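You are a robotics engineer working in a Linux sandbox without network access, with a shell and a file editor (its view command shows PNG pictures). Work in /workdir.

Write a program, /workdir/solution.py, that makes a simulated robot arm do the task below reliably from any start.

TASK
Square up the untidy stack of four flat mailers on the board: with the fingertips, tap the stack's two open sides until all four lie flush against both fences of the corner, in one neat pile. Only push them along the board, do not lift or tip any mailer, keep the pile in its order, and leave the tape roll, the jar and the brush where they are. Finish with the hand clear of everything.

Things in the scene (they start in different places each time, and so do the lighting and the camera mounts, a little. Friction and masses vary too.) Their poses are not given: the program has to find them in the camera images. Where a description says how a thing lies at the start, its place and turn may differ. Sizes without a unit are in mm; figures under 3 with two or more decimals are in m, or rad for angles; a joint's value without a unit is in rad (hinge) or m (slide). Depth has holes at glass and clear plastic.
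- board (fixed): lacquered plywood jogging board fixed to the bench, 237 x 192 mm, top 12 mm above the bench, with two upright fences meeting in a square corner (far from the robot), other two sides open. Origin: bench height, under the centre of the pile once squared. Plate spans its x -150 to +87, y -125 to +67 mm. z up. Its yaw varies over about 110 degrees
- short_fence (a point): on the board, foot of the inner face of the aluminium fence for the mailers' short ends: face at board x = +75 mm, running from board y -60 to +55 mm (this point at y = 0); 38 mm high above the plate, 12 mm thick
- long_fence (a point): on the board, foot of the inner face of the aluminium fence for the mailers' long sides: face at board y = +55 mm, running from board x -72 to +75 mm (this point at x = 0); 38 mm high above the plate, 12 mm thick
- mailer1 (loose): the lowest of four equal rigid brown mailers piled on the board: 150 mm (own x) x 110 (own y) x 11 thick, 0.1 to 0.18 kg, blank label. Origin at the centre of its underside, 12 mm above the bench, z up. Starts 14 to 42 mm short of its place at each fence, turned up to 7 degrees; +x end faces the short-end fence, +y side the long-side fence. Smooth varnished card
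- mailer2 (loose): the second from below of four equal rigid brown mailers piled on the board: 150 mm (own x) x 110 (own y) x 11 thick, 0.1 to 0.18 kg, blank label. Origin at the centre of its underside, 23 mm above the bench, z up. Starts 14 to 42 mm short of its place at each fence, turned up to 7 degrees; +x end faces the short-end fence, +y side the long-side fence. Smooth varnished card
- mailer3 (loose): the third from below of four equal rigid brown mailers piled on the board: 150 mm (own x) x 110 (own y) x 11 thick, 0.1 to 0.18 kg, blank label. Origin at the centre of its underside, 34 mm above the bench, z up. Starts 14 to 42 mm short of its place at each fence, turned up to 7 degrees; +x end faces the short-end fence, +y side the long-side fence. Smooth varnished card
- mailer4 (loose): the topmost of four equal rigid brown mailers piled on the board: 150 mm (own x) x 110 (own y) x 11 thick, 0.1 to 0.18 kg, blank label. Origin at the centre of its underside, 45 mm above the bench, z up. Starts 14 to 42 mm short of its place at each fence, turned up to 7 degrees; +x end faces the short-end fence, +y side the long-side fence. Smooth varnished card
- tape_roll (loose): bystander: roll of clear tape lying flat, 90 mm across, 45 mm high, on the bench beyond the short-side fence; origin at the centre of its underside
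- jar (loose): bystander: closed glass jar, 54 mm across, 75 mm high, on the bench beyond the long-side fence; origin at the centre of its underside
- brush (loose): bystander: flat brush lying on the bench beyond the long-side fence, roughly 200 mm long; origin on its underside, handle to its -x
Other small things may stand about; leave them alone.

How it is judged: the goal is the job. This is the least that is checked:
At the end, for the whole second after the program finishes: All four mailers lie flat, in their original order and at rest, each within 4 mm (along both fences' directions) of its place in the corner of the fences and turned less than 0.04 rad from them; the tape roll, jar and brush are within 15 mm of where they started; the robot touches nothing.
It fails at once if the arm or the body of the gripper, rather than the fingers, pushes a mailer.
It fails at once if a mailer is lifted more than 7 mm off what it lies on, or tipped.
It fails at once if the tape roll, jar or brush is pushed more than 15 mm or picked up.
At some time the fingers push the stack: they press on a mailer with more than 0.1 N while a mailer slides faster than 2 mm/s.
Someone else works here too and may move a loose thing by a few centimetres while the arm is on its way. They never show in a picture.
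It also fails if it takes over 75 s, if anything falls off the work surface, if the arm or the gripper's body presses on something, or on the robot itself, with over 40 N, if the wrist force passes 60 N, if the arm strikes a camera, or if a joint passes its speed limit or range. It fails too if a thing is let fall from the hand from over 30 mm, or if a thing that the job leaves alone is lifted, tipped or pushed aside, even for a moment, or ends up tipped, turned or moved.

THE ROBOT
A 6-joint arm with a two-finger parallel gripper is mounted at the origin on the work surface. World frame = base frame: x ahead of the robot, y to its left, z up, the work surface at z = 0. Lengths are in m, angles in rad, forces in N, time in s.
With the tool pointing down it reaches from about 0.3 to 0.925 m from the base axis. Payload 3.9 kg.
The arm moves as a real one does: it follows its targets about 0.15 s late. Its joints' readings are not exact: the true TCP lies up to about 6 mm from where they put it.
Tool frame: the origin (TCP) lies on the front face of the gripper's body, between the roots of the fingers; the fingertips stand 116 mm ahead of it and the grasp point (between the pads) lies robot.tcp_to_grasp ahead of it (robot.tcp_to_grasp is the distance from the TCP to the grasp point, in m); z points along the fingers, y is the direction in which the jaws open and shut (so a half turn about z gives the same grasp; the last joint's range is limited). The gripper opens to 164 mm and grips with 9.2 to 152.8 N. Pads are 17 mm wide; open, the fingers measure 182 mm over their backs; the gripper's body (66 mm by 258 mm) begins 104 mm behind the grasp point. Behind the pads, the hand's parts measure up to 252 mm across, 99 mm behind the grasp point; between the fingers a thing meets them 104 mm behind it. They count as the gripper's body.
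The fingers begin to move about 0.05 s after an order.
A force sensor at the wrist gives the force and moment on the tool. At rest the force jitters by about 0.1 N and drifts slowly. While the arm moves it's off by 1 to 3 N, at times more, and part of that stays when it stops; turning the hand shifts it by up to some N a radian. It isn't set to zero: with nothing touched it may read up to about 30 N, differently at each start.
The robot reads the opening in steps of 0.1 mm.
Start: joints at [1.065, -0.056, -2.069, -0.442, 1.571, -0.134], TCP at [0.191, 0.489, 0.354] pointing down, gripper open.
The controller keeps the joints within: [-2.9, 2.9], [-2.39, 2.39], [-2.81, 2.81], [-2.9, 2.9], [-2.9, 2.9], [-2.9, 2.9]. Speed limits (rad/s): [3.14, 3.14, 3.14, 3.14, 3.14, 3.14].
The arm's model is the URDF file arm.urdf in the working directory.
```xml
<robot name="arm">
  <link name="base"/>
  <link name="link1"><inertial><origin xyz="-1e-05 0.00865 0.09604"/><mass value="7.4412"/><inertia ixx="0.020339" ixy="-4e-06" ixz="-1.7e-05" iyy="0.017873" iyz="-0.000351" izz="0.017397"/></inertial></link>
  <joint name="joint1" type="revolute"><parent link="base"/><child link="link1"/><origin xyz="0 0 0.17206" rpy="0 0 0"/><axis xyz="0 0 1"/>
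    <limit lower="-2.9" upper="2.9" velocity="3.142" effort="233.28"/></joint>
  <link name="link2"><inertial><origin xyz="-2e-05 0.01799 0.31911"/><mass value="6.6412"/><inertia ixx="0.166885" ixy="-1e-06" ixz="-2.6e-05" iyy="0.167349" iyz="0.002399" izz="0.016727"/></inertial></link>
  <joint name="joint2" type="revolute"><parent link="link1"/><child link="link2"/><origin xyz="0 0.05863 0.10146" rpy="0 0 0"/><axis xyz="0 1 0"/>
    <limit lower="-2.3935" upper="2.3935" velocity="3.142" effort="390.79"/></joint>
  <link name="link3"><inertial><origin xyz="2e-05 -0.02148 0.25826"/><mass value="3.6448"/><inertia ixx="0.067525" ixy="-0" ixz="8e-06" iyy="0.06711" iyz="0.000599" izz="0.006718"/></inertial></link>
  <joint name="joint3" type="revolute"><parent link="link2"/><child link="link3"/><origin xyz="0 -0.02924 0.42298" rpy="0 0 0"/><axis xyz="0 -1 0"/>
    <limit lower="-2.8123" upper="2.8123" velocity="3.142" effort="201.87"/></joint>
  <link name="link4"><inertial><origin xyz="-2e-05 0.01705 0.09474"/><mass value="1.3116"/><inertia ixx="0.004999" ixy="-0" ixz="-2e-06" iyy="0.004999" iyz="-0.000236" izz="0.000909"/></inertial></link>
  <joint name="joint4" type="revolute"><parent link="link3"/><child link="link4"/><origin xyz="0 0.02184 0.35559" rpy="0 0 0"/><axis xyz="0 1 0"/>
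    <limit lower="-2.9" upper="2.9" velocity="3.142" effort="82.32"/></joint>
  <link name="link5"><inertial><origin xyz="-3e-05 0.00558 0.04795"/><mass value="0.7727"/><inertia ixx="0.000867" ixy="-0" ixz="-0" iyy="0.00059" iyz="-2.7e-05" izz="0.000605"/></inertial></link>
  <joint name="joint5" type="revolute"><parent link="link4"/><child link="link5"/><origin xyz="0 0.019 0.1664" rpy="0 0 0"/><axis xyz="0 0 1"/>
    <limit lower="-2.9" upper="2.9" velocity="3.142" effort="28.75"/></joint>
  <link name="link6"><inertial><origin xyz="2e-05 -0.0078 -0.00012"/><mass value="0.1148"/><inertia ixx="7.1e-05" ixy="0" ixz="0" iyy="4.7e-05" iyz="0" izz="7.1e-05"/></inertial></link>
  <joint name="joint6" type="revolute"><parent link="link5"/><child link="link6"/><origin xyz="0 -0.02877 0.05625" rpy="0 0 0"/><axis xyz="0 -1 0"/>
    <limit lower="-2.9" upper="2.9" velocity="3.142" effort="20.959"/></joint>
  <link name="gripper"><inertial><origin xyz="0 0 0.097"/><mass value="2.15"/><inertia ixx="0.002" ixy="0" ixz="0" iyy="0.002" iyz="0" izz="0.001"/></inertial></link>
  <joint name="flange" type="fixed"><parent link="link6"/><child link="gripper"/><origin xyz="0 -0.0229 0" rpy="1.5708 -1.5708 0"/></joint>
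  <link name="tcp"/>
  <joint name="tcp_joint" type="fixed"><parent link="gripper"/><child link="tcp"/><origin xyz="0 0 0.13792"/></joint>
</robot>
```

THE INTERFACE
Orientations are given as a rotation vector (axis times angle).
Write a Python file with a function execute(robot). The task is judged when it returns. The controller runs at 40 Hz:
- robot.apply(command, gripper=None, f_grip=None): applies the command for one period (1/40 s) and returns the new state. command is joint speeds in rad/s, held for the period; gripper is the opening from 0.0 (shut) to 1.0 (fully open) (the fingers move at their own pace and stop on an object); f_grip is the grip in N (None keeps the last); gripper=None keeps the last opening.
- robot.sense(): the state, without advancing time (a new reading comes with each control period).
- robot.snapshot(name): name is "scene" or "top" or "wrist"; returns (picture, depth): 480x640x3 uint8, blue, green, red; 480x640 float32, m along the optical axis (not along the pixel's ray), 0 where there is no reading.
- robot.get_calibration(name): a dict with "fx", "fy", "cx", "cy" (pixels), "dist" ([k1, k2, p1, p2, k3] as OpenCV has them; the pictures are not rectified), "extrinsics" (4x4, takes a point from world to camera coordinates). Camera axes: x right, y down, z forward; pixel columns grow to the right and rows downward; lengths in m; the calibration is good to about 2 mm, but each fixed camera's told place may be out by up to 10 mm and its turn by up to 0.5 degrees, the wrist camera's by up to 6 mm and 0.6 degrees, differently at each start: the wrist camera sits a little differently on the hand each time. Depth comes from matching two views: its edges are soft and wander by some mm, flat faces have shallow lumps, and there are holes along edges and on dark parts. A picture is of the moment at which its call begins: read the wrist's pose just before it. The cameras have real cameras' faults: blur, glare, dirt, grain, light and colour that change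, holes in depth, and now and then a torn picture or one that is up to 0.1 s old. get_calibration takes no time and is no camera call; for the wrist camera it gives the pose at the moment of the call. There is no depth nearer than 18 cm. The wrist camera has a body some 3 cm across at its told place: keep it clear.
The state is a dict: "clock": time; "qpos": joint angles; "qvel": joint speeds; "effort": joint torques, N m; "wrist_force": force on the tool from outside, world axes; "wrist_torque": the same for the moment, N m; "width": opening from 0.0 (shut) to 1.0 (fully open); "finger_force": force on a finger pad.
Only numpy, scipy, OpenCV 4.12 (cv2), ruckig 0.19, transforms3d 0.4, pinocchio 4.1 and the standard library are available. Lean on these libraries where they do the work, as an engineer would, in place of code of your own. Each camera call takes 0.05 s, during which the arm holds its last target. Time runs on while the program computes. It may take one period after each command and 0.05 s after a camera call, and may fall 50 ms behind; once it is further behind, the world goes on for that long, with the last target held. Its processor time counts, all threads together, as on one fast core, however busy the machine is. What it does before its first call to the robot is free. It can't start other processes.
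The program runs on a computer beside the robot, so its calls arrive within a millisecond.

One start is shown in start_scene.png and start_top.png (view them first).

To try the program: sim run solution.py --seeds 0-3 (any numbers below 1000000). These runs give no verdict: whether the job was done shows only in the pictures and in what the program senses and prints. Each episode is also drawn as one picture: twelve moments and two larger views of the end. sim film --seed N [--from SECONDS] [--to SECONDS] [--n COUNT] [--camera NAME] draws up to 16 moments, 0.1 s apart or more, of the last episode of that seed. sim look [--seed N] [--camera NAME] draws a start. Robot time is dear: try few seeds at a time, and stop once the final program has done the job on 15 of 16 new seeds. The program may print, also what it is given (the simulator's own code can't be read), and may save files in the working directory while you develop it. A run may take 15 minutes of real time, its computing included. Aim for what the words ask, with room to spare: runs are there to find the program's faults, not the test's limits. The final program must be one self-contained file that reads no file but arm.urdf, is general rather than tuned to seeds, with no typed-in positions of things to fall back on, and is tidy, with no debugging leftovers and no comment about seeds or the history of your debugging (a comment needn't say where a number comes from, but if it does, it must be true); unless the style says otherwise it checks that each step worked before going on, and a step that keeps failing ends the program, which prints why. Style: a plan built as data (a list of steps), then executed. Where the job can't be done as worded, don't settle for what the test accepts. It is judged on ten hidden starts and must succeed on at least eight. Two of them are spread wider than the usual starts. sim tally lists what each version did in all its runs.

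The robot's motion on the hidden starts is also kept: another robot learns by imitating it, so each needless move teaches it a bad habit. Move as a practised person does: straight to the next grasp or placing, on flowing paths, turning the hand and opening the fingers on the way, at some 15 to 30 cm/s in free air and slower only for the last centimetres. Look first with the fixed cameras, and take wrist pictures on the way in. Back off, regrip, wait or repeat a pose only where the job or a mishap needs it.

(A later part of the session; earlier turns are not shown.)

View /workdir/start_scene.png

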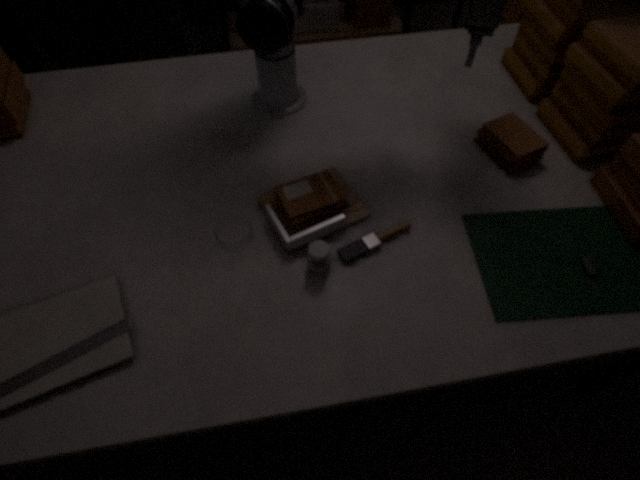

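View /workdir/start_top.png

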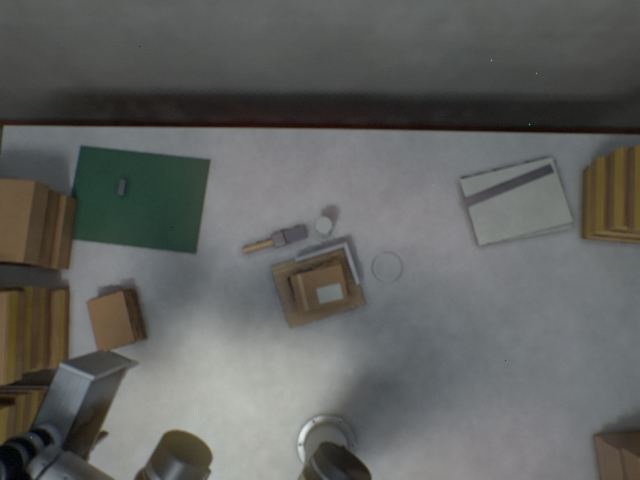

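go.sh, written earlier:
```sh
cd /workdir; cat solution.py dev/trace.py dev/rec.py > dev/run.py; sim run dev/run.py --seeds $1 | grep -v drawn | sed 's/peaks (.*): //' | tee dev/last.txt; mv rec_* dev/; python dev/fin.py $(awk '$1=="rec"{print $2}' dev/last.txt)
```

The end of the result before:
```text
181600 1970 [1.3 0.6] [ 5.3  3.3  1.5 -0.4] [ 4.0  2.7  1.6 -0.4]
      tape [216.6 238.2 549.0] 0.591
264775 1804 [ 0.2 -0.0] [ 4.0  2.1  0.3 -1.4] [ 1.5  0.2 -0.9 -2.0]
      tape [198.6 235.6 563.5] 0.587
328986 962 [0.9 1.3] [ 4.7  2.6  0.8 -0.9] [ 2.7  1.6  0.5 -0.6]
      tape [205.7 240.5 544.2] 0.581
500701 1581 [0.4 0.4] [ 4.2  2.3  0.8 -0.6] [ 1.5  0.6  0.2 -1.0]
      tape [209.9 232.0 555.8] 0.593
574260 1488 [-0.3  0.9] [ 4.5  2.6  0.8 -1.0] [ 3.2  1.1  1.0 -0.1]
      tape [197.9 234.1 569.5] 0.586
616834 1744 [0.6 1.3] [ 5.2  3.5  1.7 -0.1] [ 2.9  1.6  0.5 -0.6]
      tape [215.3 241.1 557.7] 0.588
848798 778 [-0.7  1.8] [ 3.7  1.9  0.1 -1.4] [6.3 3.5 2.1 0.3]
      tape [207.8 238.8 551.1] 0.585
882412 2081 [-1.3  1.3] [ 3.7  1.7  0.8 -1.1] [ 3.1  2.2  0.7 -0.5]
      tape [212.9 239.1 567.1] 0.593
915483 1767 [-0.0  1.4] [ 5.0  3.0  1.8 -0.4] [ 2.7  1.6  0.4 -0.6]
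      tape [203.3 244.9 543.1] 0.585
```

```bash
cd /workdir; sed -i 's/(P\[:,2\]>.05)$/(P[:,2]>.05)\&(P[:,2]<.3)/' dev/t5.py; python dev/t5.py | grep tape | head -3
PYTHONPATH=dev python - <<'E'
from ed import *
between("class Camera:","def fit_bench",'''class Camera:
    """Turns a camera's depth pictures into world points."""

    def __init__(self, robot, name):
        self.robot, self.name = robot, name
        cal = robot.get_calibration(name)
        matrix = np.array([[cal["fx"], 0, cal["cx"]], [0, cal["fy"], cal["cy"]], [0, 0, 1]])
        pixels = np.dstack(np.meshgrid(np.arange(640.0), np.arange(480.0)))
        rays = cv2.undistortPoints(pixels.reshape(-1, 1, 2), matrix, np.asarray(cal["dist"]))
        self.rays = np.dstack([rays.reshape(pixels.shape), np.ones((480, 640))])

    def cloud(self, shift=0.0):
        """Take a picture; shift corrects the camera's told place."""
        to_world = np.linalg.inv(self.robot.get_calibration(self.name)["extrinsics"])[:3]
        to_world[:, 3] += shift
        depth = self.robot.snapshot(self.name)[1]
        steps = cv2.morphologyEx(cv2.medianBlur(depth, 3), cv2.MORPH_GRADIENT, np.ones((3, 3)))
        points = cv2.transform(self.rays * depth[..., None], to_world).reshape(-1, 3)
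        valid = np.flatnonzero(depth > 0)
        return Cloud(points.take(valid, axis=0), steps.take(valid), to_world[:, 3])


''')
rep("class Camera:",'''class Cloud(NamedTuple):
    points: np.ndarray
    steps: np.ndarray   # depth range around each point's pixel
    eye: np.ndarray

    def faces(self, max_step=0.004):
        """The points that are not smeared across a depth edge."""
        return self.points.compress(self.steps < max_step, axis=0)


class Camera:''')
rep('Camera(robot, "top", 1)','Camera(robot, "top")'); rep('Camera(robot, "wrist", 2)','Camera(robot, "wrist")')
rep("self.top.points()","self.top.cloud().points")
rep("        self.wrist_offset = finger_offset((self.wrist.points(max_step=0.012) - tcp.translation) @ tcp.rotation)",
"        points = self.wrist.cloud().faces(max_step=0.012)\n        self.wrist_offset = finger_offset((points - tcp.translation) @ tcp.rotation)")
between("    def wrist_points","    def overhang",'''    def wrist_cloud(self):
        self.arm.settle()
        return self.wrist.cloud(self.arm.tcp(self.arm.state["qpos"]).rotation @ self.wrist_offset)

''')
rep('''        points = self.wrist_points()
        margin''','''        cloud = self.wrist_cloud()
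        points = cloud.faces()[::3]
        margin''')
rep("        self.edges = pile_edges(points, heights, self.board)\n",
"        edges = pile_edges(points, heights, self.board)\n        self.edges = np.minimum(edges, pile_foot(cloud, bench, self.board, edges))\n")
rep("self.wrist_points()","self.wrist_cloud().faces()[::5]")
rep("def finger_offset",'''def pile_foot(cloud, bench, board, edges):
    """The open sides' places by their lowest contour, which shows ledges too thin to have a face."""
    level = PLATE_TOP + 0.0055
    contour = to_board(board, cloud.points[abs(cloud.points[:, 2] - bench(cloud.points) - level) < 0.003])
    slant = (to_board(board, cloud.eye) - edges) / (cloud.eye[2] - PILE_TOP)
    shadow = np.maximum(slant, 0) * (PILE_TOP - level)
    foot = edges.copy()
    for axis in (0, 1):
        beside = (abs(contour[:, axis] - edges[axis]) < 0.02) & (abs(contour[:, 1 - axis]) < 0.045)
        if beside.sum() >= 20:
            foot[axis] = np.median(contour[beside, axis]) + shadow[axis] + FOOT_SPREAD
    return foot


def finger_offset''')
rep('''# Depth edges are soft, and dropping their pixels makes things look smaller.
FINGER_SHRINK = 0.008
PILE_SHRINK = 0.002
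''','''# Depth edges are soft: faces look smaller than they are, and a step's foot spreads out.
FINGER_SHRINK = 0.008
PILE_SHRINK = 0.0015
FOOT_SPREAD = 0.002
''')
rep("FLUSH_TOLERANCE = 0.003","FLUSH_TOLERANCE = 0.0028")
rep("= 9.0, 15.0, 21.0","= 8.0, 13.0, 18.0")
rep("SEATING_SHARE = 0.45 ","TAP_SPEED, TAP_STROKE = 0.005, 0.001\nSEATING_SHARE = 0.4  ")
rep("MAX_TRIES = 4","MIN_TAP_GAIN = 0.0005\nMAX_TAPS = 5\nMAX_TRIES = 4")
rep("PADDLE_OPENING = 0.050\n","PADDLE_OPENING = 0.050\nPADDLE_HALF_WIDTH = 0.034\nUPRIGHT_REACH = 0.387       # nearer to the base, the elbow cannot hold the hand upright at the bench\n")
rep("class Arm:",'''def tcp_goal(pose):
    """TCP frame for a hand pose; the fingers lean inward where upright is out of the elbow's range."""
    radius = np.linalg.norm(pose[:2])
    outward = pose[:2] / radius
    lean = 2.6 * 0.003 * np.logaddexp(0, (UPRIGHT_REACH - 0.4 * pose[2] - radius) / 0.003)
    rotation = pin.exp3(lean * np.array([-outward[1], outward[0], 0])) @ pin.rpy.rpyToMatrix(np.pi, 0, pose[3])
    dip = lean * abs(outward @ rot(pose[3])) @ [FINGER_HALF_WIDTH, PADDLE_HALF_WIDTH]
    tips = pose[:3] + [0, 0, max(dip - TIP_CLEARANCE / 4, 0)]
    return pin.SE3(rotation, tips - FINGER_LENGTH * rotation[:, 2])


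class Arm:''')
rep('''        goal = pin.SE3(pin.rpy.rpyToMatrix(np.pi, 0, pose[3]), pose[:3] + [0, 0, FINGER_LENGTH])
        q = self.q_target
''','''        goal, q = tcp_goal(pose), self.q_target
''')
rep('''        if (abs(q) > self.model.upperPositionLimit - 0.03).any() or (abs(speeds) > 0.9 * self.model.velocityLimit).any():
''','''        if any(abs(q) > self.model.upperPositionLimit - 0.015) or any(abs(speeds) > 0.9 * self.model.velocityLimit):
''')
between("    def push(self","    def round_corner",'''    def press(self, side, speed_at):
        """Advance on a side until the hand stalls; returns how far short of home that is."""
        arm, axis = self.arm, side.axis
        pose = self.to_local(arm.target)
        direction = np.append(rot(self.board[2])[:, axis], 0)
        deadline = arm.state["clock"] + 8.0
        unloaded, thrust, pressed = [], 0.0, 0
        while pressed < 9 or (arm.poses[-1] - arm.poses[-7])[:3] @ direction > 0.0002:
            face = pose[axis] + FINGER_HALF_WIDTH
            if face > side.home + STOP_TOLERANCE or arm.state["clock"] > deadline:
                raise StepFailed(f"the {side.name} did not come to a firm stop")
            if len(unloaded) < 7:
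                unloaded.append(arm.forces[-1])
            resistance = (np.median(unloaded, axis=0) - arm.forces[-1]) @ direction
            pressed = pressed + 1 if resistance > SEATED_FORCE else 0
            thrust = np.clip(resistance, 0.85 * thrust, MAX_THRUST)
            advance = speed_at(face) * np.interp(resistance, [SLIDING_FORCE, MAX_PUSH_FORCE], [1, 0]) * DT
            pose[[axis, 2]] += advance, CLIMB_SLOPE * advance
            arm.command(self.to_world(pose), thrust * direction)
        return side.home - FINGER_HALF_WIDTH - self.to_local(arm.poses[-1])[axis]

    def release(self, side):
        """Take the fingers just off a side, which lets the mailers' grip on each other go."""
        pose = self.to_local(self.arm.target)
        pose[side.axis] = self.to_local(self.arm.poses[-1])[side.axis] - TAP_STROKE
        self.follow([(pose, PUSH_SPEED)])
        self.arm.hold(ARM_LAG)

    def push(self, side):
        """Push a side home. If it stalls short, tap again for as long as that gains ground."""
        # The arm is stiffest away from its base, so it pushes that way more slowly.
        outward = abs(np.cos(self.arm.target[3] - np.arctan2(self.arm.target[1], self.arm.target[0])))
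        cruise = np.interp(outward, [0.4, 0.9], [PUSH_SPEED, OUTWARD_PUSH_SPEED])

        def speed_at(face):
            closing = np.clip(8.0 * (self.edges[side.axis] - face), cruise, CLOSING_SPEED)
            return min(closing, max(3.0 * (side.home - face), SEATING_SHARE * cruise))

        shortfall, gain, taps = self.press(side, speed_at), np.inf, 0
        while shortfall > 0 and gain > MIN_TAP_GAIN and taps < MAX_TAPS:
            self.release(side)
            gain = shortfall - self.press(side, lambda face: TAP_SHARE * cruise)
            shortfall, taps = shortfall - gain, taps + 1
        if shortfall > STUCK_SHORTFALL:
            raise StepFailed(f"the {side.name} stuck {shortfall * 1000:.0f} mm short of its place")
        self.seated.add(side)
        self.edges[side.axis] = side.home

''')
rep("TAP_SPEED, TAP_STROKE = 0.005, 0.001\nSEATING_SHARE = 0.4         # of the push speed, over the last millimetres","SEATING_SHARE, TAP_SHARE = 0.4, 0.3     # of the push speed: for the last millimetres, for further taps\nTAP_STROKE = 0.0015")
rep("BUMP_FORCE = 15.0","MAX_THRUST = 24.0\nBUMP_FORCE = 15.0")
rep("DT = 1 / 40\n","DT = 1 / 40\nARM_LAG = 0.15\n")
rep("STOP_TOLERANCE = 0.010","STOP_TOLERANCE = 0.012\nSTUCK_SHORTFALL = 0.004")
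rep("    def settle(self):",'''    def hold(self, duration):
        for _ in range(round(duration / DT)):
            self.command(self.target)

    def settle(self):''')
save()
E
sed -i "s/if name=='push'/if name=='press'/; s/come_down push/come_down press push/" dev/trace.py
sh dev/go.sh 5,8,129,135
```

View /workdir/pics/b.png

View /workdir/pics/a.png

```text
      tape [256.4 236.7 121.9] 0.136
      tape [243.9 238.2 115.0] 0.126
      tape [247.2 225.8 123.8] 0.138
seed 5: ran (15.39 s, 0.22 s of it while the program computed)
  {'wrist_N': 31.79, 'joint_speed': 0.58}
  printed:
    0.27 find_board board [  565.8     2.1 -1210. ] plate 12.0
    0.32 align_wrist_camera [-3.4 -0.8 -2.7]
    3.32 measure board [ 5.6000e+02 -3.0000e-01 -1.2123e+03] plate 8.2 over 40.6 34.2
    4.59 come_down 
    8.24 press at [-27.5 -62.2  17.6] cmd [-28.  -61.4  17.4]
    8.24 push 
    9.82 round_corner  over 40.6 0.0
    12.19 press at [-83.3   0.5  17.7] cmd [-80.   -0.2  17.6]
    12.19 push 
    14.09 measure board [  558.6    -1.6 -1214.1] plate 8.0 over 0.3 1.1
    The pile is squared against both fences.
    rec 848798
seed 8: ran (14.57 s, 0.27 s of it while the program computed)
  {'wrist_N': 29.8, 'joint_speed': 0.61}
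  printed:
    0.32 find_board board [ 489.1  102.5 -233. ] plate 12.0
    0.37 align_wrist_camera [ 2.8  1.5 -1.2]
    3.24 measure board [ 485.4  104.4 -244.8] plate 9.7 over 34.9 36.9
    4.49 come_down 
    6.79 press at [-27.  -63.4  17.9] cmd [-28.  -59.6  17.6]
    6.79 push 
    8.34 round_corner  over 35.7 0.0
    11.37 press at [-83.4   0.3  17.6] cmd [-82.4  -0.2  17.4]
    11.37 push 
    13.27 measure board [ 485.4  102.9 -241.4] plate 9.6 over 0.5 0.0
    The pile is squared against both fences.
    rec 599738
seed 129: ran (17.7 s, 0.23 s of it while the program computed)
  {'wrist_N': 38.03, 'joint_speed': 0.61}
  printed:
    0.28 find_board board [492.5  24.1 -27.6] plate 12.0
    0.33 align_wrist_camera [ 3.5  2.6 -4.1]
    3.55 measure board [493.9  22.  -43.1] plate 8.7 over 41.9 34.8
    4.83 come_down 
    7.10 press at [-27.  -64.5  18.5] cmd [-28.  -60.   17.4]
    8.97 press at [-27.6 -63.3  18.1] cmd [-28.  -58.6  17.6]
    8.97 push 
    10.55 round_corner  over 41.9 0.0
    14.53 press at [-83.3  -0.3  17.6] cmd [-82.5  -0.2  17.5]
    14.53 push 
    16.40 measure board [493.9  22.3 -38. ] plate 8.6 over 0.4 1.2
    The pile is squared against both fences.
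    rec 295730
seed 135: ran (16.06 s, 0.26 s of it while the program computed)
  {'wrist_N': 29.25, 'joint_speed': 0.56}
  printed:
    0.31 find_board board [519. -42. 153.] plate 12.0
    0.36 align_wrist_camera [ 1.8  2.3 -7.6]
    3.91 measure board [518.9 -36.8 144.2] plate 10.0 over 38.2 36.6
    5.16 come_down 
    7.61 press at [-28.  -62.5  18.7] cmd [-28.  -58.3  17.5]
    7.61 push 
    9.16 round_corner  over 38.2 0.0
    12.88 press at [-82.4  -0.6  17.7] cmd [-81.6  -0.2  17.5]
    12.88 push 
    14.76 measure board [519.2 -35.4 150.8] plate 10.1 over -0.7 0.1
    The pile is squared against both fences.
    rec 247275
4 run
```

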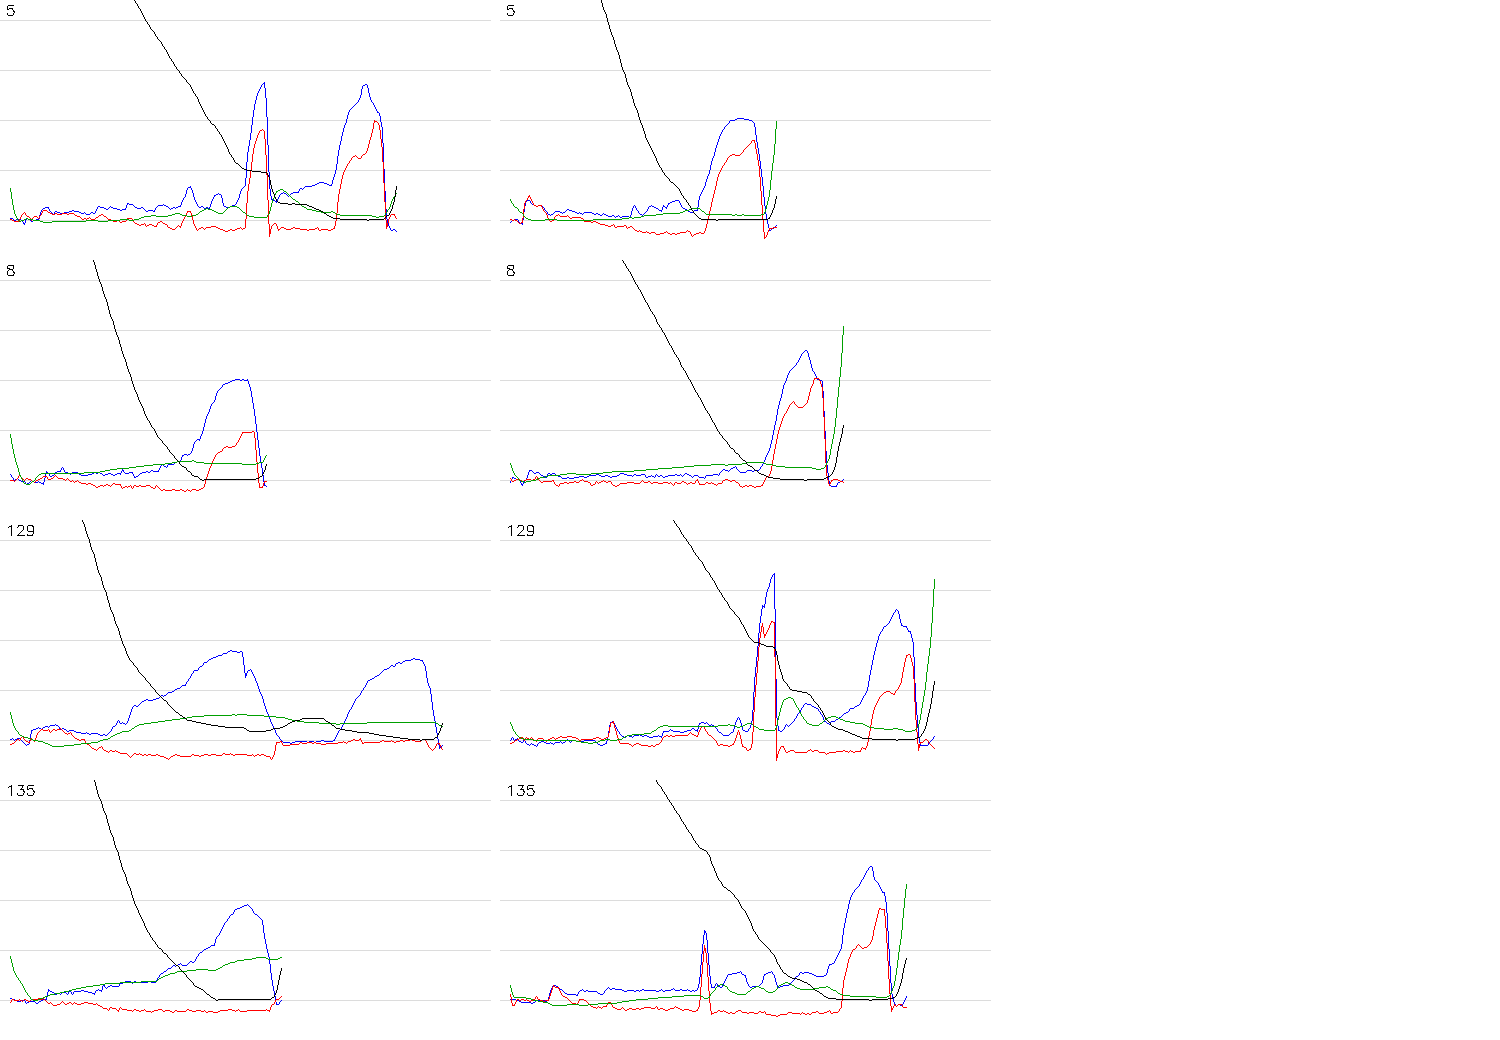

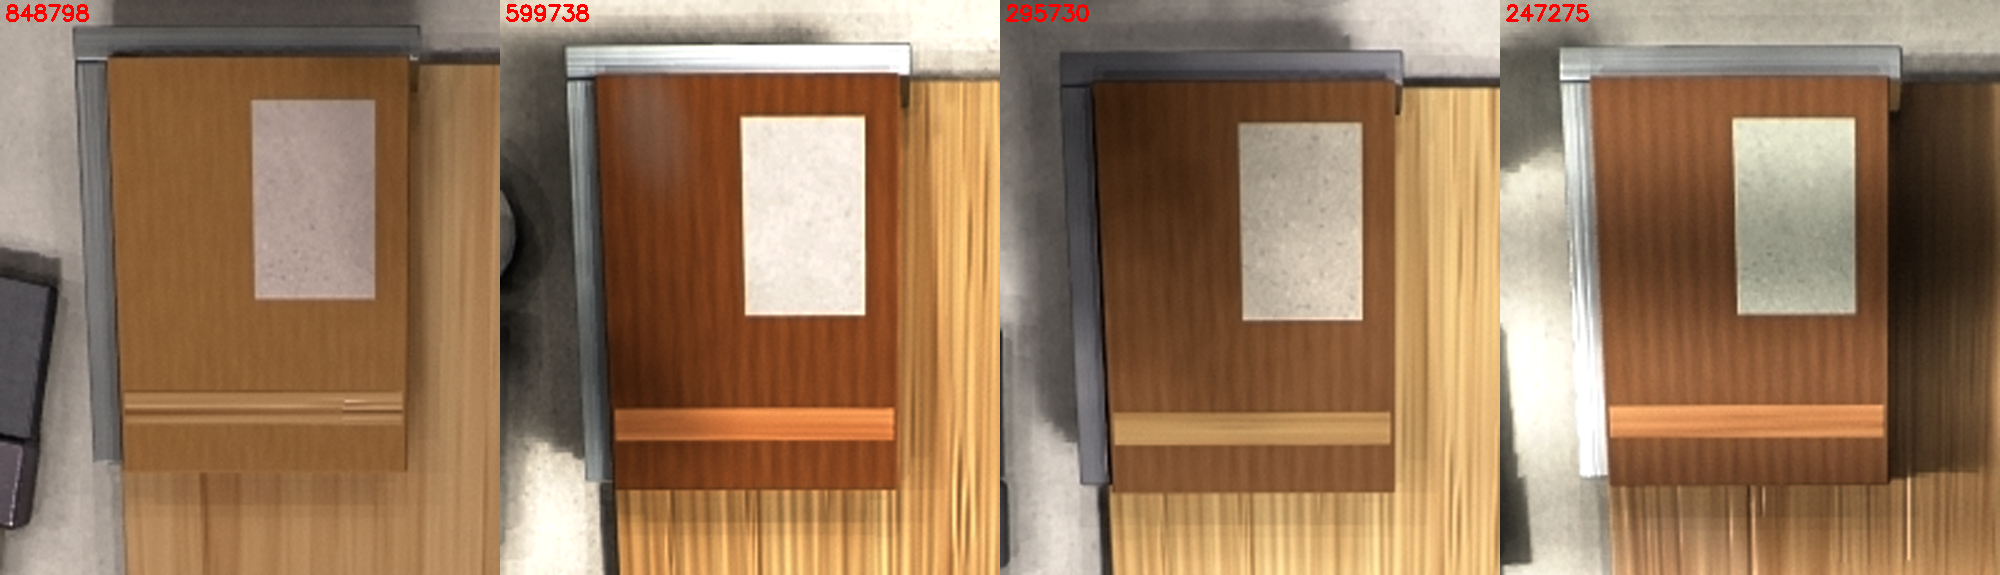

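```bash
cd /workdir; PYTHONPATH=dev python - <<'E'
from ed import *
rep("            resistance = (np.median(unloaded, axis=0) - arm.forces[-1]) @ direction\n","            exerted = np.median(unloaded, axis=0) - arm.forces[-1]\n            resistance = exerted @ direction\n")
rep("            pose[[axis, 2]] += advance, CLIMB_SLOPE * advance\n","""            # Neither bear down on the mailers' edges nor carry their weight.
            slope = np.interp(exerted[2], [0, CARRYING_FORCE], [TRIM_SLOPE, -TRIM_SLOPE])
            pose[[axis, 2]] += advance, slope * advance
""")
rep("CLIMB_SLOPE = 0.02          # keeps the fingers from bearing down on the pile","TRIM_SLOPE = 0.025          # most that a push departs from level")
rep("MAX_THRUST = 24.0","MAX_THRUST = 24.0\nCARRYING_FORCE = 2.6")
rep("USUAL_SHORTFALL = 0.028","LEAST_SHORTFALL, USUAL_SHORTFALL = 0.014, 0.028")
rep("across = -np.clip(self.overhang(other), 0, USUAL_SHORTFALL)","across = -min(self.overhang(other), (self.overhang(other) + LEAST_SHORTFALL) / 2)")
rep("        view[side.axis] = min(view[side.axis], self.edges[side.axis])\n","""        beyond = max(view[side.axis] - self.edges[side.axis], 0)
        view[[side.axis, 2]] += -beyond, 2.5 * beyond      # a pile spread wide is seen from farther off
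""")
rep("offset) > 0.012","offset) > 0.015")
rep("        if shortfall > STUCK_SHORTFALL:\n","        if shortfall > STUCK_SHORTFALL:\n            self.release(side)\n")
rep('''        for side in self.open_sides():
            raise StepFailed(f"the {side.name} sticks out by {self.overhang(side) * 1000:.1f} mm")''','''        faults = [f"the {s.name} sticks out by {self.overhang(s) * 1000:.1f} mm" for s in self.open_sides()]
        if faults:
            raise StepFailed(" and ".join(faults))''')
rep('        self.top = Camera(robot, "top")\n','        self.fixed_cameras = cycle(Camera(robot, name) for name in ("top", "scene"))\n')
rep("    def find_board(self):\n        points = self.top.cloud().points",'    def find_board(self):\n        """Each try uses the next of the fixed cameras."""\n        points = next(self.fixed_cameras).cloud().points')
rep("from typing","from itertools import cycle\nfrom typing")
save()
E
cat > dev/t6.py <<'E'
from t3 import *
st=pickle.load(open('dev/rec_181600.pkl','rb'))[1][0][2]
for s in range(4):
    d=pickle.load(open(f'dev/s{s}.pkl','rb')); r=R([(n,d[n+'_cal'],st,d[n][0]) for n in('top','scene','wrist')]); j=Job(r)
    for r.i in (0,1):
        try: j.find_board(); print(s,r.i,j.board*1e3)
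        except StepFailed as e: print(s,r.i,e)
    r.i=0; d['top'][0][1][170:320,230:430]=0
    try: j.find_board(); print('  board blanked -> FALSE MATCH',j.board)
    except StepFailed as e: print('  board blanked ->',e)
E
python dev/t6.py; cat solution.py
```

```text
0 0 [  622.7  -107.2 -1726.8]
0 1 [  611.2  -107.5 -1716.6]
  board blanked -> nothing on the bench has the board's shape
1 0 [591.5 131.6  88.0]
1 1 [601.2 116.2  86.6]
  board blanked -> nothing on the bench has the board's shape
2 0 [  609.3    30.6 -1570.0]
2 1 [  593.4    38.4 -1570.9]
  board blanked -> nothing on the bench has the board's shape
3 0 [ 625.2  -27.7 -621.5]
3 1 [ 623.5  -20.7 -622.4]
  board blanked -> nothing on the bench has the board's shape
"""Square up a pile of four mailers in the corner of a jogging board.

The top camera finds the board; the wrist camera measures the fences and the pile
on the way in. The two upright fingers, a little apart, then serve as a paddle:
they push the long side home, swing round the free corner and push the short side
home. A last wrist picture shows whether either side needs another tap.

A hand pose is (x, y, z, yaw) of the point between the fingertips, tool pointing
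down; yaw is the way the paddle (and the wrist camera's side of the hand) faces.
"""
from collections import Counter, deque
from itertools import cycle
from typing import Callable, NamedTuple

import cv2
import numpy as np
import pinocchio as pin
from scipy.ndimage import convolve1d
from scipy.optimize import least_squares
from scipy.special import expit

DT = 1 / 40
ARM_LAG = 0.15

# Board frame; rectangles are (x min, x max, y min, y max), heights are above the bench.
PLATE = (-0.150, 0.087, -0.125, 0.067)
SHORT_FENCE = (0.075, 0.087, -0.060, 0.067)
LONG_FENCE = (-0.072, 0.087, 0.055, 0.067)
SQUARED_PILE = (-0.075, 0.075, -0.055, 0.055)
PILE_AREA = (-0.165, 0.068, -0.145, 0.048)
PLATE_TOP, FENCE_TOP, PILE_TOP = 0.012, 0.050, 0.056
LEAST_SHORTFALL, USUAL_SHORTFALL = 0.014, 0.028

# Hand
FINGER_LENGTH = 0.116
FINGER_HALF_WIDTH = 0.0085
FULL_OPENING = 0.164
PADDLE_OPENING = 0.050
PADDLE_HALF_WIDTH = 0.034
UPRIGHT_REACH = 0.387       # nearer to the base, the elbow cannot hold the hand upright at the bench

# Depth edges are soft: faces look smaller than they are, and a step's foot spreads out.
FINGER_SHRINK = 0.008
PILE_SHRINK = 0.0015
FOOT_SPREAD = 0.002

# Motion
TRAVEL_SPEED, NEAR_SPEED, CLOSING_SPEED = 0.28, 0.17, 0.05
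PUSH_SPEED, OUTWARD_PUSH_SPEED = 0.030, 0.015
SEATING_SHARE, TAP_SHARE = 0.4, 0.3     # of the push speed: for the last millimetres, for further taps
TAP_STROKE = 0.0015
TURN_SPEED = 1.5
BLEND_TIME = 0.45
TIP_CLEARANCE = 0.0045      # fingertips above the plate at the start of a push
SIDE_CLEARANCE = 0.015      # fingers to pile when not pushing
TRIM_SLOPE = 0.025          # most that a push departs from level
SLIDING_FORCE, SEATED_FORCE, MAX_PUSH_FORCE = 8.0, 13.0, 18.0
WRIST_JOINT, WRIST_STIFFNESS = 3, 800.0     # index of the wrist's pitch joint, N m / rad
MAX_THRUST = 24.0
CARRYING_FORCE = 2.6
BUMP_FORCE = 15.0

FLUSH_TOLERANCE = 0.0028
STOP_TOLERANCE = 0.012
STUCK_SHORTFALL = 0.004
MIN_TAP_GAIN = 0.0005
MAX_TAPS = 5
MAX_TRIES = 4


class StepFailed(Exception):
    """A step did not achieve what it was for."""


class Side(NamedTuple):
    """An open side of the pile."""
    name: str
    axis: int           # board axis along which it is pushed
    home: float         # its coordinate on that axis when the pile is flush
    view: tuple         # fingertip place from which the wrist camera sees pile and fences

    @property
    def yaw(self):
        return self.axis * np.pi / 2

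    def pose(self, along, across, z):
        """Board-frame hand pose facing this side."""
        x, y = (along, across) if self.axis == 0 else (across, along)
        return np.array([x, y, z, self.yaw])


LONG = Side("long side", 1, SQUARED_PILE[2], (-USUAL_SHORTFALL, -0.100, 0.140))
SHORT = Side("short side", 0, SQUARED_PILE[0], (-0.115, -0.070, 0.200))


# ---------------------------------------------------------------- geometry

def rot(angle):
    c, s = np.cos(angle), np.sin(angle)
    return np.array([[c, -s], [s, c]])


def to_board(board, points):
    """Board-frame xy of world points; board is (x, y, yaw)."""
    return (points[..., :2] - board[:2]) @ rot(board[2])


def inset(xy, rect):
    """How far points lie inside a rectangle (negative outside)."""
    x, y = xy[..., 0], xy[..., 1]
    return np.minimum(np.minimum(x - rect[0], rect[1] - x), np.minimum(y - rect[2], rect[3] - y))


# -------------------------------------------------------------- perception

class Cloud(NamedTuple):
    points: np.ndarray
    steps: np.ndarray   # depth range around each point's pixel
    eye: np.ndarray

    def faces(self, max_step=0.004):
        """The points that are not smeared across a depth edge."""
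        return self.points.compress(self.steps < max_step, axis=0)


class Camera:
    """Turns a camera's depth pictures into world points."""

    def __init__(self, robot, name):
        self.robot, self.name = robot, name
        cal = robot.get_calibration(name)
        matrix = np.array([[cal["fx"], 0, cal["cx"]], [0, cal["fy"], cal["cy"]], [0, 0, 1]])
        pixels = np.dstack(np.meshgrid(np.arange(640.0), np.arange(480.0)))
        rays = cv2.undistortPoints(pixels.reshape(-1, 1, 2), matrix, np.asarray(cal["dist"]))
        self.rays = np.dstack([rays.reshape(pixels.shape), np.ones((480, 640))])

    def cloud(self, shift=0.0):
        """Take a picture; shift corrects the camera's told place."""
        to_world = np.linalg.inv(self.robot.get_calibration(self.name)["extrinsics"])[:3]
        to_world[:, 3] += shift
        depth = self.robot.snapshot(self.name)[1]
        steps = cv2.morphologyEx(cv2.medianBlur(depth, 3), cv2.MORPH_GRADIENT, np.ones((3, 3)))
        points = cv2.transform(self.rays * depth[..., None], to_world).reshape(-1, 3)
        valid = np.flatnonzero(depth > 0)
        return Cloud(points.take(valid, axis=0), steps.take(valid), to_world[:, 3])


def fit_bench(points):
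    """Function giving the bench's apparent z under given places, from points mostly on it."""
    if len(points) < 300:
        raise StepFailed("too little of the bench is seen")
    design = np.column_stack([points[:, :2], np.ones(len(points))])
    plane = np.array([0, 0, np.median(points[:, 2])])
    for gate in (0.012, 0.006, 0.004):
        near = abs(design @ plane - points[:, 2]) < gate
        plane = np.linalg.lstsq(design[near], points[near, 2], rcond=None)[0]
    return lambda p: p[..., :2] @ plane[:2] + plane[2]


def board_relief(xy, blur):
    """Height of the empty board, with softened edges."""
    fences = np.maximum(inset(xy, SHORT_FENCE), inset(xy, LONG_FENCE))
    return PLATE_TOP * expit(inset(xy, PLATE) / blur) + (FENCE_TOP - PLATE_TOP) * expit(fences / blur)


def search_board(points, heights):
    """Rough board pose: match the loaded board's relief all over the arm's reach."""
    cell, corner, shape, half = 0.007, np.array([0.0, -0.8]), (160, 229), 30
    index = np.floor((points[:, :2] - corner) / cell).astype(int)
    inside = ((index >= 0) & (index < shape)).all(axis=1)
    index, size = np.ravel_multi_index(index[inside].T, shape), np.prod(shape)
    total = np.bincount(index, np.clip(heights[inside], 0, 0.08), size)
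    relief = (total / np.maximum(np.bincount(index, None, size), 1)).reshape(shape).astype("f4")

    grid = np.dstack(np.mgrid[-half:half + 1, -half:half + 1]) * cell
    matches = []
    for yaw in np.radians(np.arange(-225, 135, 6)):
        xy = grid @ rot(yaw)
        pile = (PILE_TOP - PLATE_TOP) * expit(inset(xy + USUAL_SHORTFALL, SQUARED_PILE) / 0.005)
        template = (board_relief(xy, 0.002) + pile).astype("f4")
        mask = (inset(xy, PLATE) > -0.012).astype("f4")
        cost, _, at, _ = cv2.minMaxLoc(cv2.matchTemplate(relief, template, cv2.TM_SQDIFF, mask=mask))
        matches.append((cost / mask.sum(), *(corner + (np.flip(at) + half + 0.5) * cell), yaw))
    cost, *board = min(matches)
    if cost > 0.016 ** 2:
        raise StepFailed("nothing on the bench has the board's shape")
    return np.array(board)


def fit_outline(points, heights, board):
    """Better board pose from the relief of its rim, which the mailers do not cover."""
    for blur in (0.006, 0.004, 0.002):
        xy = to_board(board, points)
        rim = (inset(xy, PLATE) > -0.008 - 3 * blur) & (inset(xy, (-0.138, 0.074, -0.115, 0.054)) < 0)
        if rim.sum() < 200:
            raise StepFailed("the board's rim is not seen")
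        p, h = points[rim], heights[rim]
        board = least_squares(lambda b: board_relief(to_board(b, p), blur) - h, board, loss="soft_l1",
                              f_scale=0.004, x_scale=[1, 1, 10], ftol=1e-3, max_nfev=10).x
    return board


def fit_fences(points, heights, board):
    """Exact board pose from the centre lines of the fences' top faces."""
    tops = points[abs(heights - FENCE_TOP) < 0.0025]
    centres = np.array([np.mean(SHORT_FENCE[:2]), np.mean(LONG_FENCE[2:])])
    shifts = np.arange(-0.04, 0.04, 0.002)
    votes = (abs(to_board(board, tops) - centres - shifts[:, None, None]) < 0.006).sum(axis=1)
    board = board + [*rot(board[2]) @ shifts[votes.argmax(axis=0)], 0]
    for gate in (0.011, 0.008):
        xy = to_board(board, tops)
        on_line = abs(xy - centres) < gate
        short = tops[on_line[:, 0] & (abs(xy[:, 1]) < 0.052)]
        long = tops[on_line[:, 1] & (abs(xy[:, 0]) < 0.068)]
        if min(len(short), len(long)) < 100:
            raise StepFailed("the fences are not both seen")
        board = least_squares(lambda b: np.r_[to_board(b, short)[:, 0] - centres[0],
                                              to_board(b, long)[:, 1] - centres[1]], board, method="lm").x
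    return board


def pile_edges(points, heights, board):
    """Least board x and y reached by any mailer."""
    xy = to_board(board, points)
    pile = xy[(inset(xy, PILE_AREA) > 0) & (heights > PLATE_TOP + 0.007) & (heights < PILE_TOP + 0.006)]
    if len(pile) < 1000:
        raise StepFailed("the pile is not seen on the board")
    cells = tuple(((pile - PILE_AREA[::2]) / 0.008).astype(int).T)
    occupied = np.zeros([c.max() + 1 for c in cells], np.uint8)
    occupied[cells] = 1
    blobs = cv2.connectedComponents(cv2.dilate(occupied, np.ones((2, 2))))[1][cells]
    pile = pile[blobs == np.bincount(blobs).argmax()]
    strays = 8
    return np.partition(pile, strays, axis=0)[strays] - PILE_SHRINK


def pile_foot(cloud, bench, board, edges):
    """The open sides' places by their lowest contour, which shows ledges too thin to have a face."""
    level = PLATE_TOP + 0.0055
    contour = to_board(board, cloud.points[abs(cloud.points[:, 2] - bench(cloud.points) - level) < 0.003])
    slant = (to_board(board, cloud.eye) - edges) / (cloud.eye[2] - PILE_TOP)
    shadow = np.maximum(slant, 0) * (PILE_TOP - level)
    foot = edges.copy()
    for axis in (0, 1):
        beside = (abs(contour[:, axis] - edges[axis]) < 0.02) & (abs(contour[:, 1 - axis]) < 0.045)
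        if beside.sum() >= 20:
            foot[axis] = np.median(contour[beside, axis]) + shadow[axis] + FOOT_SPREAD
    return foot


def finger_offset(points):
    """Shift that puts the open fingers, seen as tool-frame points, where they really are."""
    x, y, z = points.T
    near = (abs(x) < 0.025) & (abs(abs(y) - FULL_OPENING / 2) < 0.025) & (z > 0.07) & (z < 0.13)
    fingers = [points[near & (sign * y > 0)] for sign in (-1, 1)]
    if min(map(len, fingers)) < 40:
        raise StepFailed("the wrist camera does not see both fingers")
    seen = np.mean([[np.percentile(f[:, 0], 85), np.median(f[:, 1]), np.percentile(f[:, 2], 95)]
                    for f in fingers], axis=0)
    offset = np.array([FINGER_HALF_WIDTH, 0, FINGER_LENGTH - FINGER_SHRINK]) - seen
    if np.linalg.norm(offset) > 0.015:
        raise StepFailed("the fingers are not seen where they should be")
    return offset


# ------------------------------------------------------------------ motion

def tcp_goal(pose):
    """TCP frame for a hand pose; the fingers lean inward where upright is out of the elbow's range."""
    radius = np.linalg.norm(pose[:2])
    outward = pose[:2] / radius
    lean = 2.6 * 0.003 * np.logaddexp(0, (UPRIGHT_REACH - 0.4 * pose[2] - radius) / 0.003)
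    rotation = pin.exp3(lean * np.array([-outward[1], outward[0], 0])) @ pin.rpy.rpyToMatrix(np.pi, 0, pose[3])
    dip = lean * abs(outward @ rot(pose[3])) @ [FINGER_HALF_WIDTH, PADDLE_HALF_WIDTH]
    tips = pose[:3] + [0, 0, max(dip - TIP_CLEARANCE / 4, 0)]
    return pin.SE3(rotation, tips - FINGER_LENGTH * rotation[:, 2])


class Arm:
    """Streams hand poses to the joint-speed controller."""

    def __init__(self, robot):
        self.robot = robot
        self.model = pin.buildModelFromUrdf("arm.urdf")
        self.data = self.model.createData()
        self.frame = self.model.getFrameId("tcp")
        self.opening = None
        self.poses, self.forces = deque(maxlen=8), deque(maxlen=8)
        self._note(robot.sense())
        self.q_target, self.target = self.state["qpos"].copy(), self.poses[-1]

    def _note(self, state):
        self.state = state
        tcp = self.tcp(state["qpos"])
        yaw = np.arctan2(tcp.rotation[1, 0], tcp.rotation[0, 0])
        self.poses.append(np.append(tcp.act(np.array([0, 0, FINGER_LENGTH])), yaw))
        self.forces.append(state["wrist_force"])

    def tcp(self, q):
        pin.framesForwardKinematics(self.model, self.data, q)
        return self.data.oMf[self.frame].copy()

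    def command(self, pose, thrust=None):
        """Spend one period moving the target to a nearby hand pose.

        thrust is a world force that the fingertips exert. The wrist is turned ahead by as
        much as it gives under that force; otherwise it folds back and down, and the
        fingers wedge the pile against the board like a pawl.
        """
        goal, q = tcp_goal(pose), self.q_target
        for _ in range(3):
            error = pin.log6(self.tcp(q).actInv(goal)).vector
            q = q + np.linalg.solve(pin.computeFrameJacobian(self.model, self.data, q, self.frame), error)
        if thrust is not None:
            motion = pin.computeFrameJacobian(self.model, self.data, q, self.frame,
                                              pin.LOCAL_WORLD_ALIGNED)[:, WRIST_JOINT]
            torque = motion @ np.append(thrust, np.cross([0, 0, -FINGER_LENGTH], thrust))
            q[WRIST_JOINT] += torque / WRIST_STIFFNESS
        speeds = (q - self.q_target) / DT
        if any(abs(q) > self.model.upperPositionLimit - 0.015) or any(abs(speeds) > 0.9 * self.model.velocityLimit):
            raise StepFailed("the move is beyond the joints' limits")
        self._note(self.robot.apply(speeds, self.opening))
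        self.q_target, self.target = q, pose

    def follow(self, legs, run_on=False):
        """Move through (pose, speed) legs with blended corners; run_on ends at speed."""
        poses = np.array([self.target] + [pose for pose, _ in legs])
        steps = np.diff(poses, axis=0)
        durations = np.maximum(np.linalg.norm(steps[:, :3], axis=1) / [speed for _, speed in legs],
                               abs(steps[:, 3]) / TURN_SPEED) + 1e-6
        times = np.append(0, np.cumsum(durations))
        end = times[-1] + (0 if run_on else BLEND_TIME / 2)
        if run_on:
            poses = np.vstack([poses, poses[-1] + steps[-1] / durations[-1] * BLEND_TIME])
            times = np.append(times, times[-1] + BLEND_TIME)
        ticks = np.arange(-BLEND_TIME / 2 + 2 * DT, end + BLEND_TIME, DT)
        path = np.column_stack([np.interp(ticks, times, column) for column in poses.T])
        window = np.hanning(round(BLEND_TIME / DT) + 1)
        for pose in convolve1d(path, window / window.sum(), axis=0, mode="nearest")[ticks <= end]:
            self.command(pose)
            if self.forces[-1][2] - self.forces[0][2] > BUMP_FORCE and pose[2] < self.poses[-1][2] - 0.002:
                for retreat in np.linspace(pose, [*self.poses[0][:3], pose[3]], 5)[1:]:
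                    self.command(retreat)
                raise StepFailed("the hand came down on something")

    def hold(self, duration):
        for _ in range(round(duration / DT)):
            self.command(self.target)

    def settle(self):
        """Let the arm catch up, so that even a slightly old picture fits its pose."""
        for _ in range(20):
            if len(self.poses) < 4 or np.linalg.norm((self.poses[-1] - self.poses[-4])[:3]) < 0.0015:
                return
            self.command(self.target)


# ------------------------------------------------------------------- steps

class Job:
    """What is known of the scene, and the steps that plans are made of."""

    def __init__(self, robot):
        self.arm = Arm(robot)
        self.fixed_cameras = cycle(Camera(robot, name) for name in ("top", "scene"))
        self.wrist = Camera(robot, "wrist")
        self.wrist_offset = np.zeros(3)
        self.board = None
        self.bench_z = 0.0
        self.edges = np.array(SQUARED_PILE[::2])
        self.seated = set()

    def to_world(self, pose):
        return np.array([*self.board[:2] + rot(self.board[2]) @ pose[:2],
                         self.bench_z + pose[2], self.board[2] + pose[3]])

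    def to_local(self, pose):
        return np.array([*to_board(self.board, pose), pose[2] - self.bench_z, pose[3] - self.board[2]])

    def follow(self, legs, run_on=False):
        self.arm.follow([(self.to_world(pose), speed) for pose, speed in legs], run_on)

    def wrist_cloud(self):
        self.arm.settle()
        return self.wrist.cloud(self.arm.tcp(self.arm.state["qpos"]).rotation @ self.wrist_offset)

    def overhang(self, side):
        return side.home - self.edges[side.axis]

    def open_sides(self):
        """Sides not yet felt to be home, or seen to stick out."""
        return [s for s in (LONG, SHORT) if s not in self.seated or self.overhang(s) > FLUSH_TOLERANCE]

    def run_up(self, side):
        """Pose beside the middle of a side, and the leg from there into the push."""
        other = SHORT if side is LONG else LONG
        across = -min(self.overhang(other), (self.overhang(other) + LEAST_SHORTFALL) / 2)
        along = self.edges[side.axis] - FINGER_HALF_WIDTH - SIDE_CLEARANCE
        z = PLATE_TOP + TIP_CLEARANCE
        return side.pose(along, across, z), (side.pose(along + SIDE_CLEARANCE / 2, across, z), CLOSING_SPEED)

    def find_board(self):
        """Each try uses the next of the fixed cameras."""
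        points = next(self.fixed_cameras).cloud().points
        points = points[points[:, 2] > -0.04]
        heights = points[:, 2] - fit_bench(points[points[:, 2] < 0.03][::10])(points)
        self.board = fit_outline(points, heights, search_board(points, heights))

    def align_wrist_camera(self):
        tcp = self.arm.tcp(self.arm.state["qpos"])
        points = self.wrist.cloud().faces(max_step=0.012)
        self.wrist_offset = finger_offset((points - tcp.translation) @ tcp.rotation)

    def go_to_view(self, side):
        here = self.to_local(self.arm.target)
        view = np.array([*side.view, side.yaw])
        beyond = max(view[side.axis] - self.edges[side.axis], 0)
        view[[side.axis, 2]] += -beyond, 2.5 * beyond      # a pile spread wide is seen from farther off
        if here[2] < PILE_TOP + 0.02:
            back = here - [*rot(here[3]) @ [0.012, 0], 0, 0]
            legs = [(back, 2 * CLOSING_SPEED), (np.array([*back[:2], PILE_TOP + 0.03, back[3]]), NEAR_SPEED)]
        else:
            # Stay high over the things on the bench and lose most height near the board.
            legs = [(here + (view - here) * [0.78, 0.78, 0.3, 0.9], TRAVEL_SPEED)]
        self.arm.opening = PADDLE_OPENING / FULL_OPENING
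        self.follow(legs + [(view, NEAR_SPEED)])

    def measure(self, side):
        cloud = self.wrist_cloud()
        points = cloud.faces()[::3]
        margin = -inset(to_board(self.board, points), PLATE)
        bench = fit_bench(points[(margin > 0.025) & (margin < 0.12) & (points[:, 2] < 0.02)])
        heights = points[:, 2] - bench(points)
        self.board = fit_fences(points, heights, self.board)
        self.bench_z = bench(self.arm.poses[-1])
        edges = pile_edges(points, heights, self.board)
        self.edges = np.minimum(edges, pile_foot(cloud, bench, self.board, edges))
        if self.edges[side.axis] < self.to_local(self.arm.target)[side.axis] - 0.025:
            raise StepFailed("the pile reaches the edge of the picture")

    def come_down(self, side):
        if abs(self.arm.state["width"] * FULL_OPENING - PADDLE_OPENING) > 0.005:
            raise StepFailed("the fingers are not at the paddle's width")
        start, run_in = self.run_up(side)
        self.follow([(start + [0, 0, 0.065, 0], NEAR_SPEED), (start + [0, 0, 0.012, 0], NEAR_SPEED),
                     (start, CLOSING_SPEED), run_in], run_on=True)

    def press(self, side, speed_at):
        """Advance on a side until the hand stalls; returns how far short of home that is."""
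        arm, axis = self.arm, side.axis
        pose = self.to_local(arm.target)
        direction = np.append(rot(self.board[2])[:, axis], 0)
        deadline = arm.state["clock"] + 8.0
        unloaded, thrust, pressed = [], 0.0, 0
        while pressed < 9 or (arm.poses[-1] - arm.poses[-7])[:3] @ direction > 0.0002:
            face = pose[axis] + FINGER_HALF_WIDTH
            if face > side.home + STOP_TOLERANCE or arm.state["clock"] > deadline:
                raise StepFailed(f"the {side.name} did not come to a firm stop")
            if len(unloaded) < 7:
                unloaded.append(arm.forces[-1])
            exerted = np.median(unloaded, axis=0) - arm.forces[-1]
            resistance = exerted @ direction
            pressed = pressed + 1 if resistance > SEATED_FORCE else 0
            thrust = np.clip(resistance, 0.85 * thrust, MAX_THRUST)
            advance = speed_at(face) * np.interp(resistance, [SLIDING_FORCE, MAX_PUSH_FORCE], [1, 0]) * DT
            # Neither bear down on the mailers' edges nor carry their weight.
            slope = np.interp(exerted[2], [0, CARRYING_FORCE], [TRIM_SLOPE, -TRIM_SLOPE])
            pose[[axis, 2]] += advance, slope * advance
            arm.command(self.to_world(pose), thrust * direction)
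        return side.home - FINGER_HALF_WIDTH - self.to_local(arm.poses[-1])[axis]

    def release(self, side):
        """Take the fingers just off a side, which lets the mailers' grip on each other go."""
        pose = self.to_local(self.arm.target)
        pose[side.axis] = self.to_local(self.arm.poses[-1])[side.axis] - TAP_STROKE
        self.follow([(pose, PUSH_SPEED)])
        self.arm.hold(ARM_LAG)

    def push(self, side):
        """Push a side home. If it stalls short, tap again for as long as that gains ground."""
        # The arm is stiffest away from its base, so it pushes that way more slowly.
        outward = abs(np.cos(self.arm.target[3] - np.arctan2(self.arm.target[1], self.arm.target[0])))
        cruise = np.interp(outward, [0.4, 0.9], [PUSH_SPEED, OUTWARD_PUSH_SPEED])

        def speed_at(face):
            closing = np.clip(8.0 * (self.edges[side.axis] - face), cruise, CLOSING_SPEED)
            return min(closing, max(3.0 * (side.home - face), SEATING_SHARE * cruise))

        shortfall, gain, taps = self.press(side, speed_at), np.inf, 0
        while shortfall > 0 and gain > MIN_TAP_GAIN and taps < MAX_TAPS:
            self.release(side)
            gain = shortfall - self.press(side, lambda face: TAP_SHARE * cruise)
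            shortfall, taps = shortfall - gain, taps + 1
        if shortfall > STUCK_SHORTFALL:
            self.release(side)
            raise StepFailed(f"the {side.name} stuck {shortfall * 1000:.0f} mm short of its place")
        self.seated.add(side)
        self.edges[side.axis] = side.home

    def round_corner(self):
        """Swing from the long side to the short one, the paddle always clear of the corner."""
        points = self.wrist_cloud().faces()[::5]
        self.edges[0] = min(self.edges[0], pile_edges(points, points[:, 2] - self.bench_z, self.board)[0])
        here = self.to_local(self.arm.target)
        start, run_in = self.run_up(SHORT)
        back = here - [0, 0.008, 0, 0]
        first, last = ((pose[:2] - self.edges) @ rot(pose[3]) for pose in (back, start))
        legs = [(back, 2 * CLOSING_SPEED)]
        for share in np.linspace(0, 1, 13)[1:]:
            pose = back + share * (start - back)
            pose[:2] = self.edges + rot(pose[3]) @ (first + share * (last - first))
            pose[2] += 0.008 * np.sin(np.pi * share)
            legs.append((pose, NEAR_SPEED))
        self.follow(legs + [run_in], run_on=True)

    def check_pile(self):
        faults = [f"the {s.name} sticks out by {self.overhang(s) * 1000:.1f} mm" for s in self.open_sides()]
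        if faults:
            raise StepFailed(" and ".join(faults))


# -------------------------------------------------------------------- plan

class Step(NamedTuple):
    action: Callable
    args: tuple = ()


SURVEY = [Step(Job.find_board), Step(Job.align_wrist_camera)]


def look(side):
    return [Step(Job.go_to_view, (side,)), Step(Job.measure, (side,))]


def square(sides):
    """Steps that push the given sides home, the long one first, and check the pile."""
    plan = [Step(Job.come_down, (sides[0],)), Step(Job.push, (sides[0],))]
    if len(sides) == 2:
        plan += [Step(Job.round_corner), Step(Job.push, (SHORT,))]
    return plan + look(sides[-1]) + [Step(Job.check_pile)]


def recovery(job, step, rest):
    """The plan to go on with after a step has failed."""
    if step in SURVEY:
        return [step] + rest
    if step.action in (Job.go_to_view, Job.measure):
        return look(*step.args) + rest
    sides = job.open_sides()
    return square(sides) if step.action is Job.check_pile else look(sides[0]) + square(sides)


def execute(robot):
    cv2.setNumThreads(1)
    job = Job(robot)
    plan = SURVEY + look(LONG) + square([LONG, SHORT])
    failures = Counter()
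    while plan:
        step = plan.pop(0)
        try:
            step.action(job, *step.args)
        except StepFailed as reason:
            name = step.action.__name__
            failures[name] += 1
            print(f"{name} failed: {reason}")
            if failures[name] == MAX_TRIES:
                print(f"Giving up: {name} failed {MAX_TRIES} times.")
                return
            plan = recovery(job, step, plan)
    print("The pile is squared against both fences.")
```

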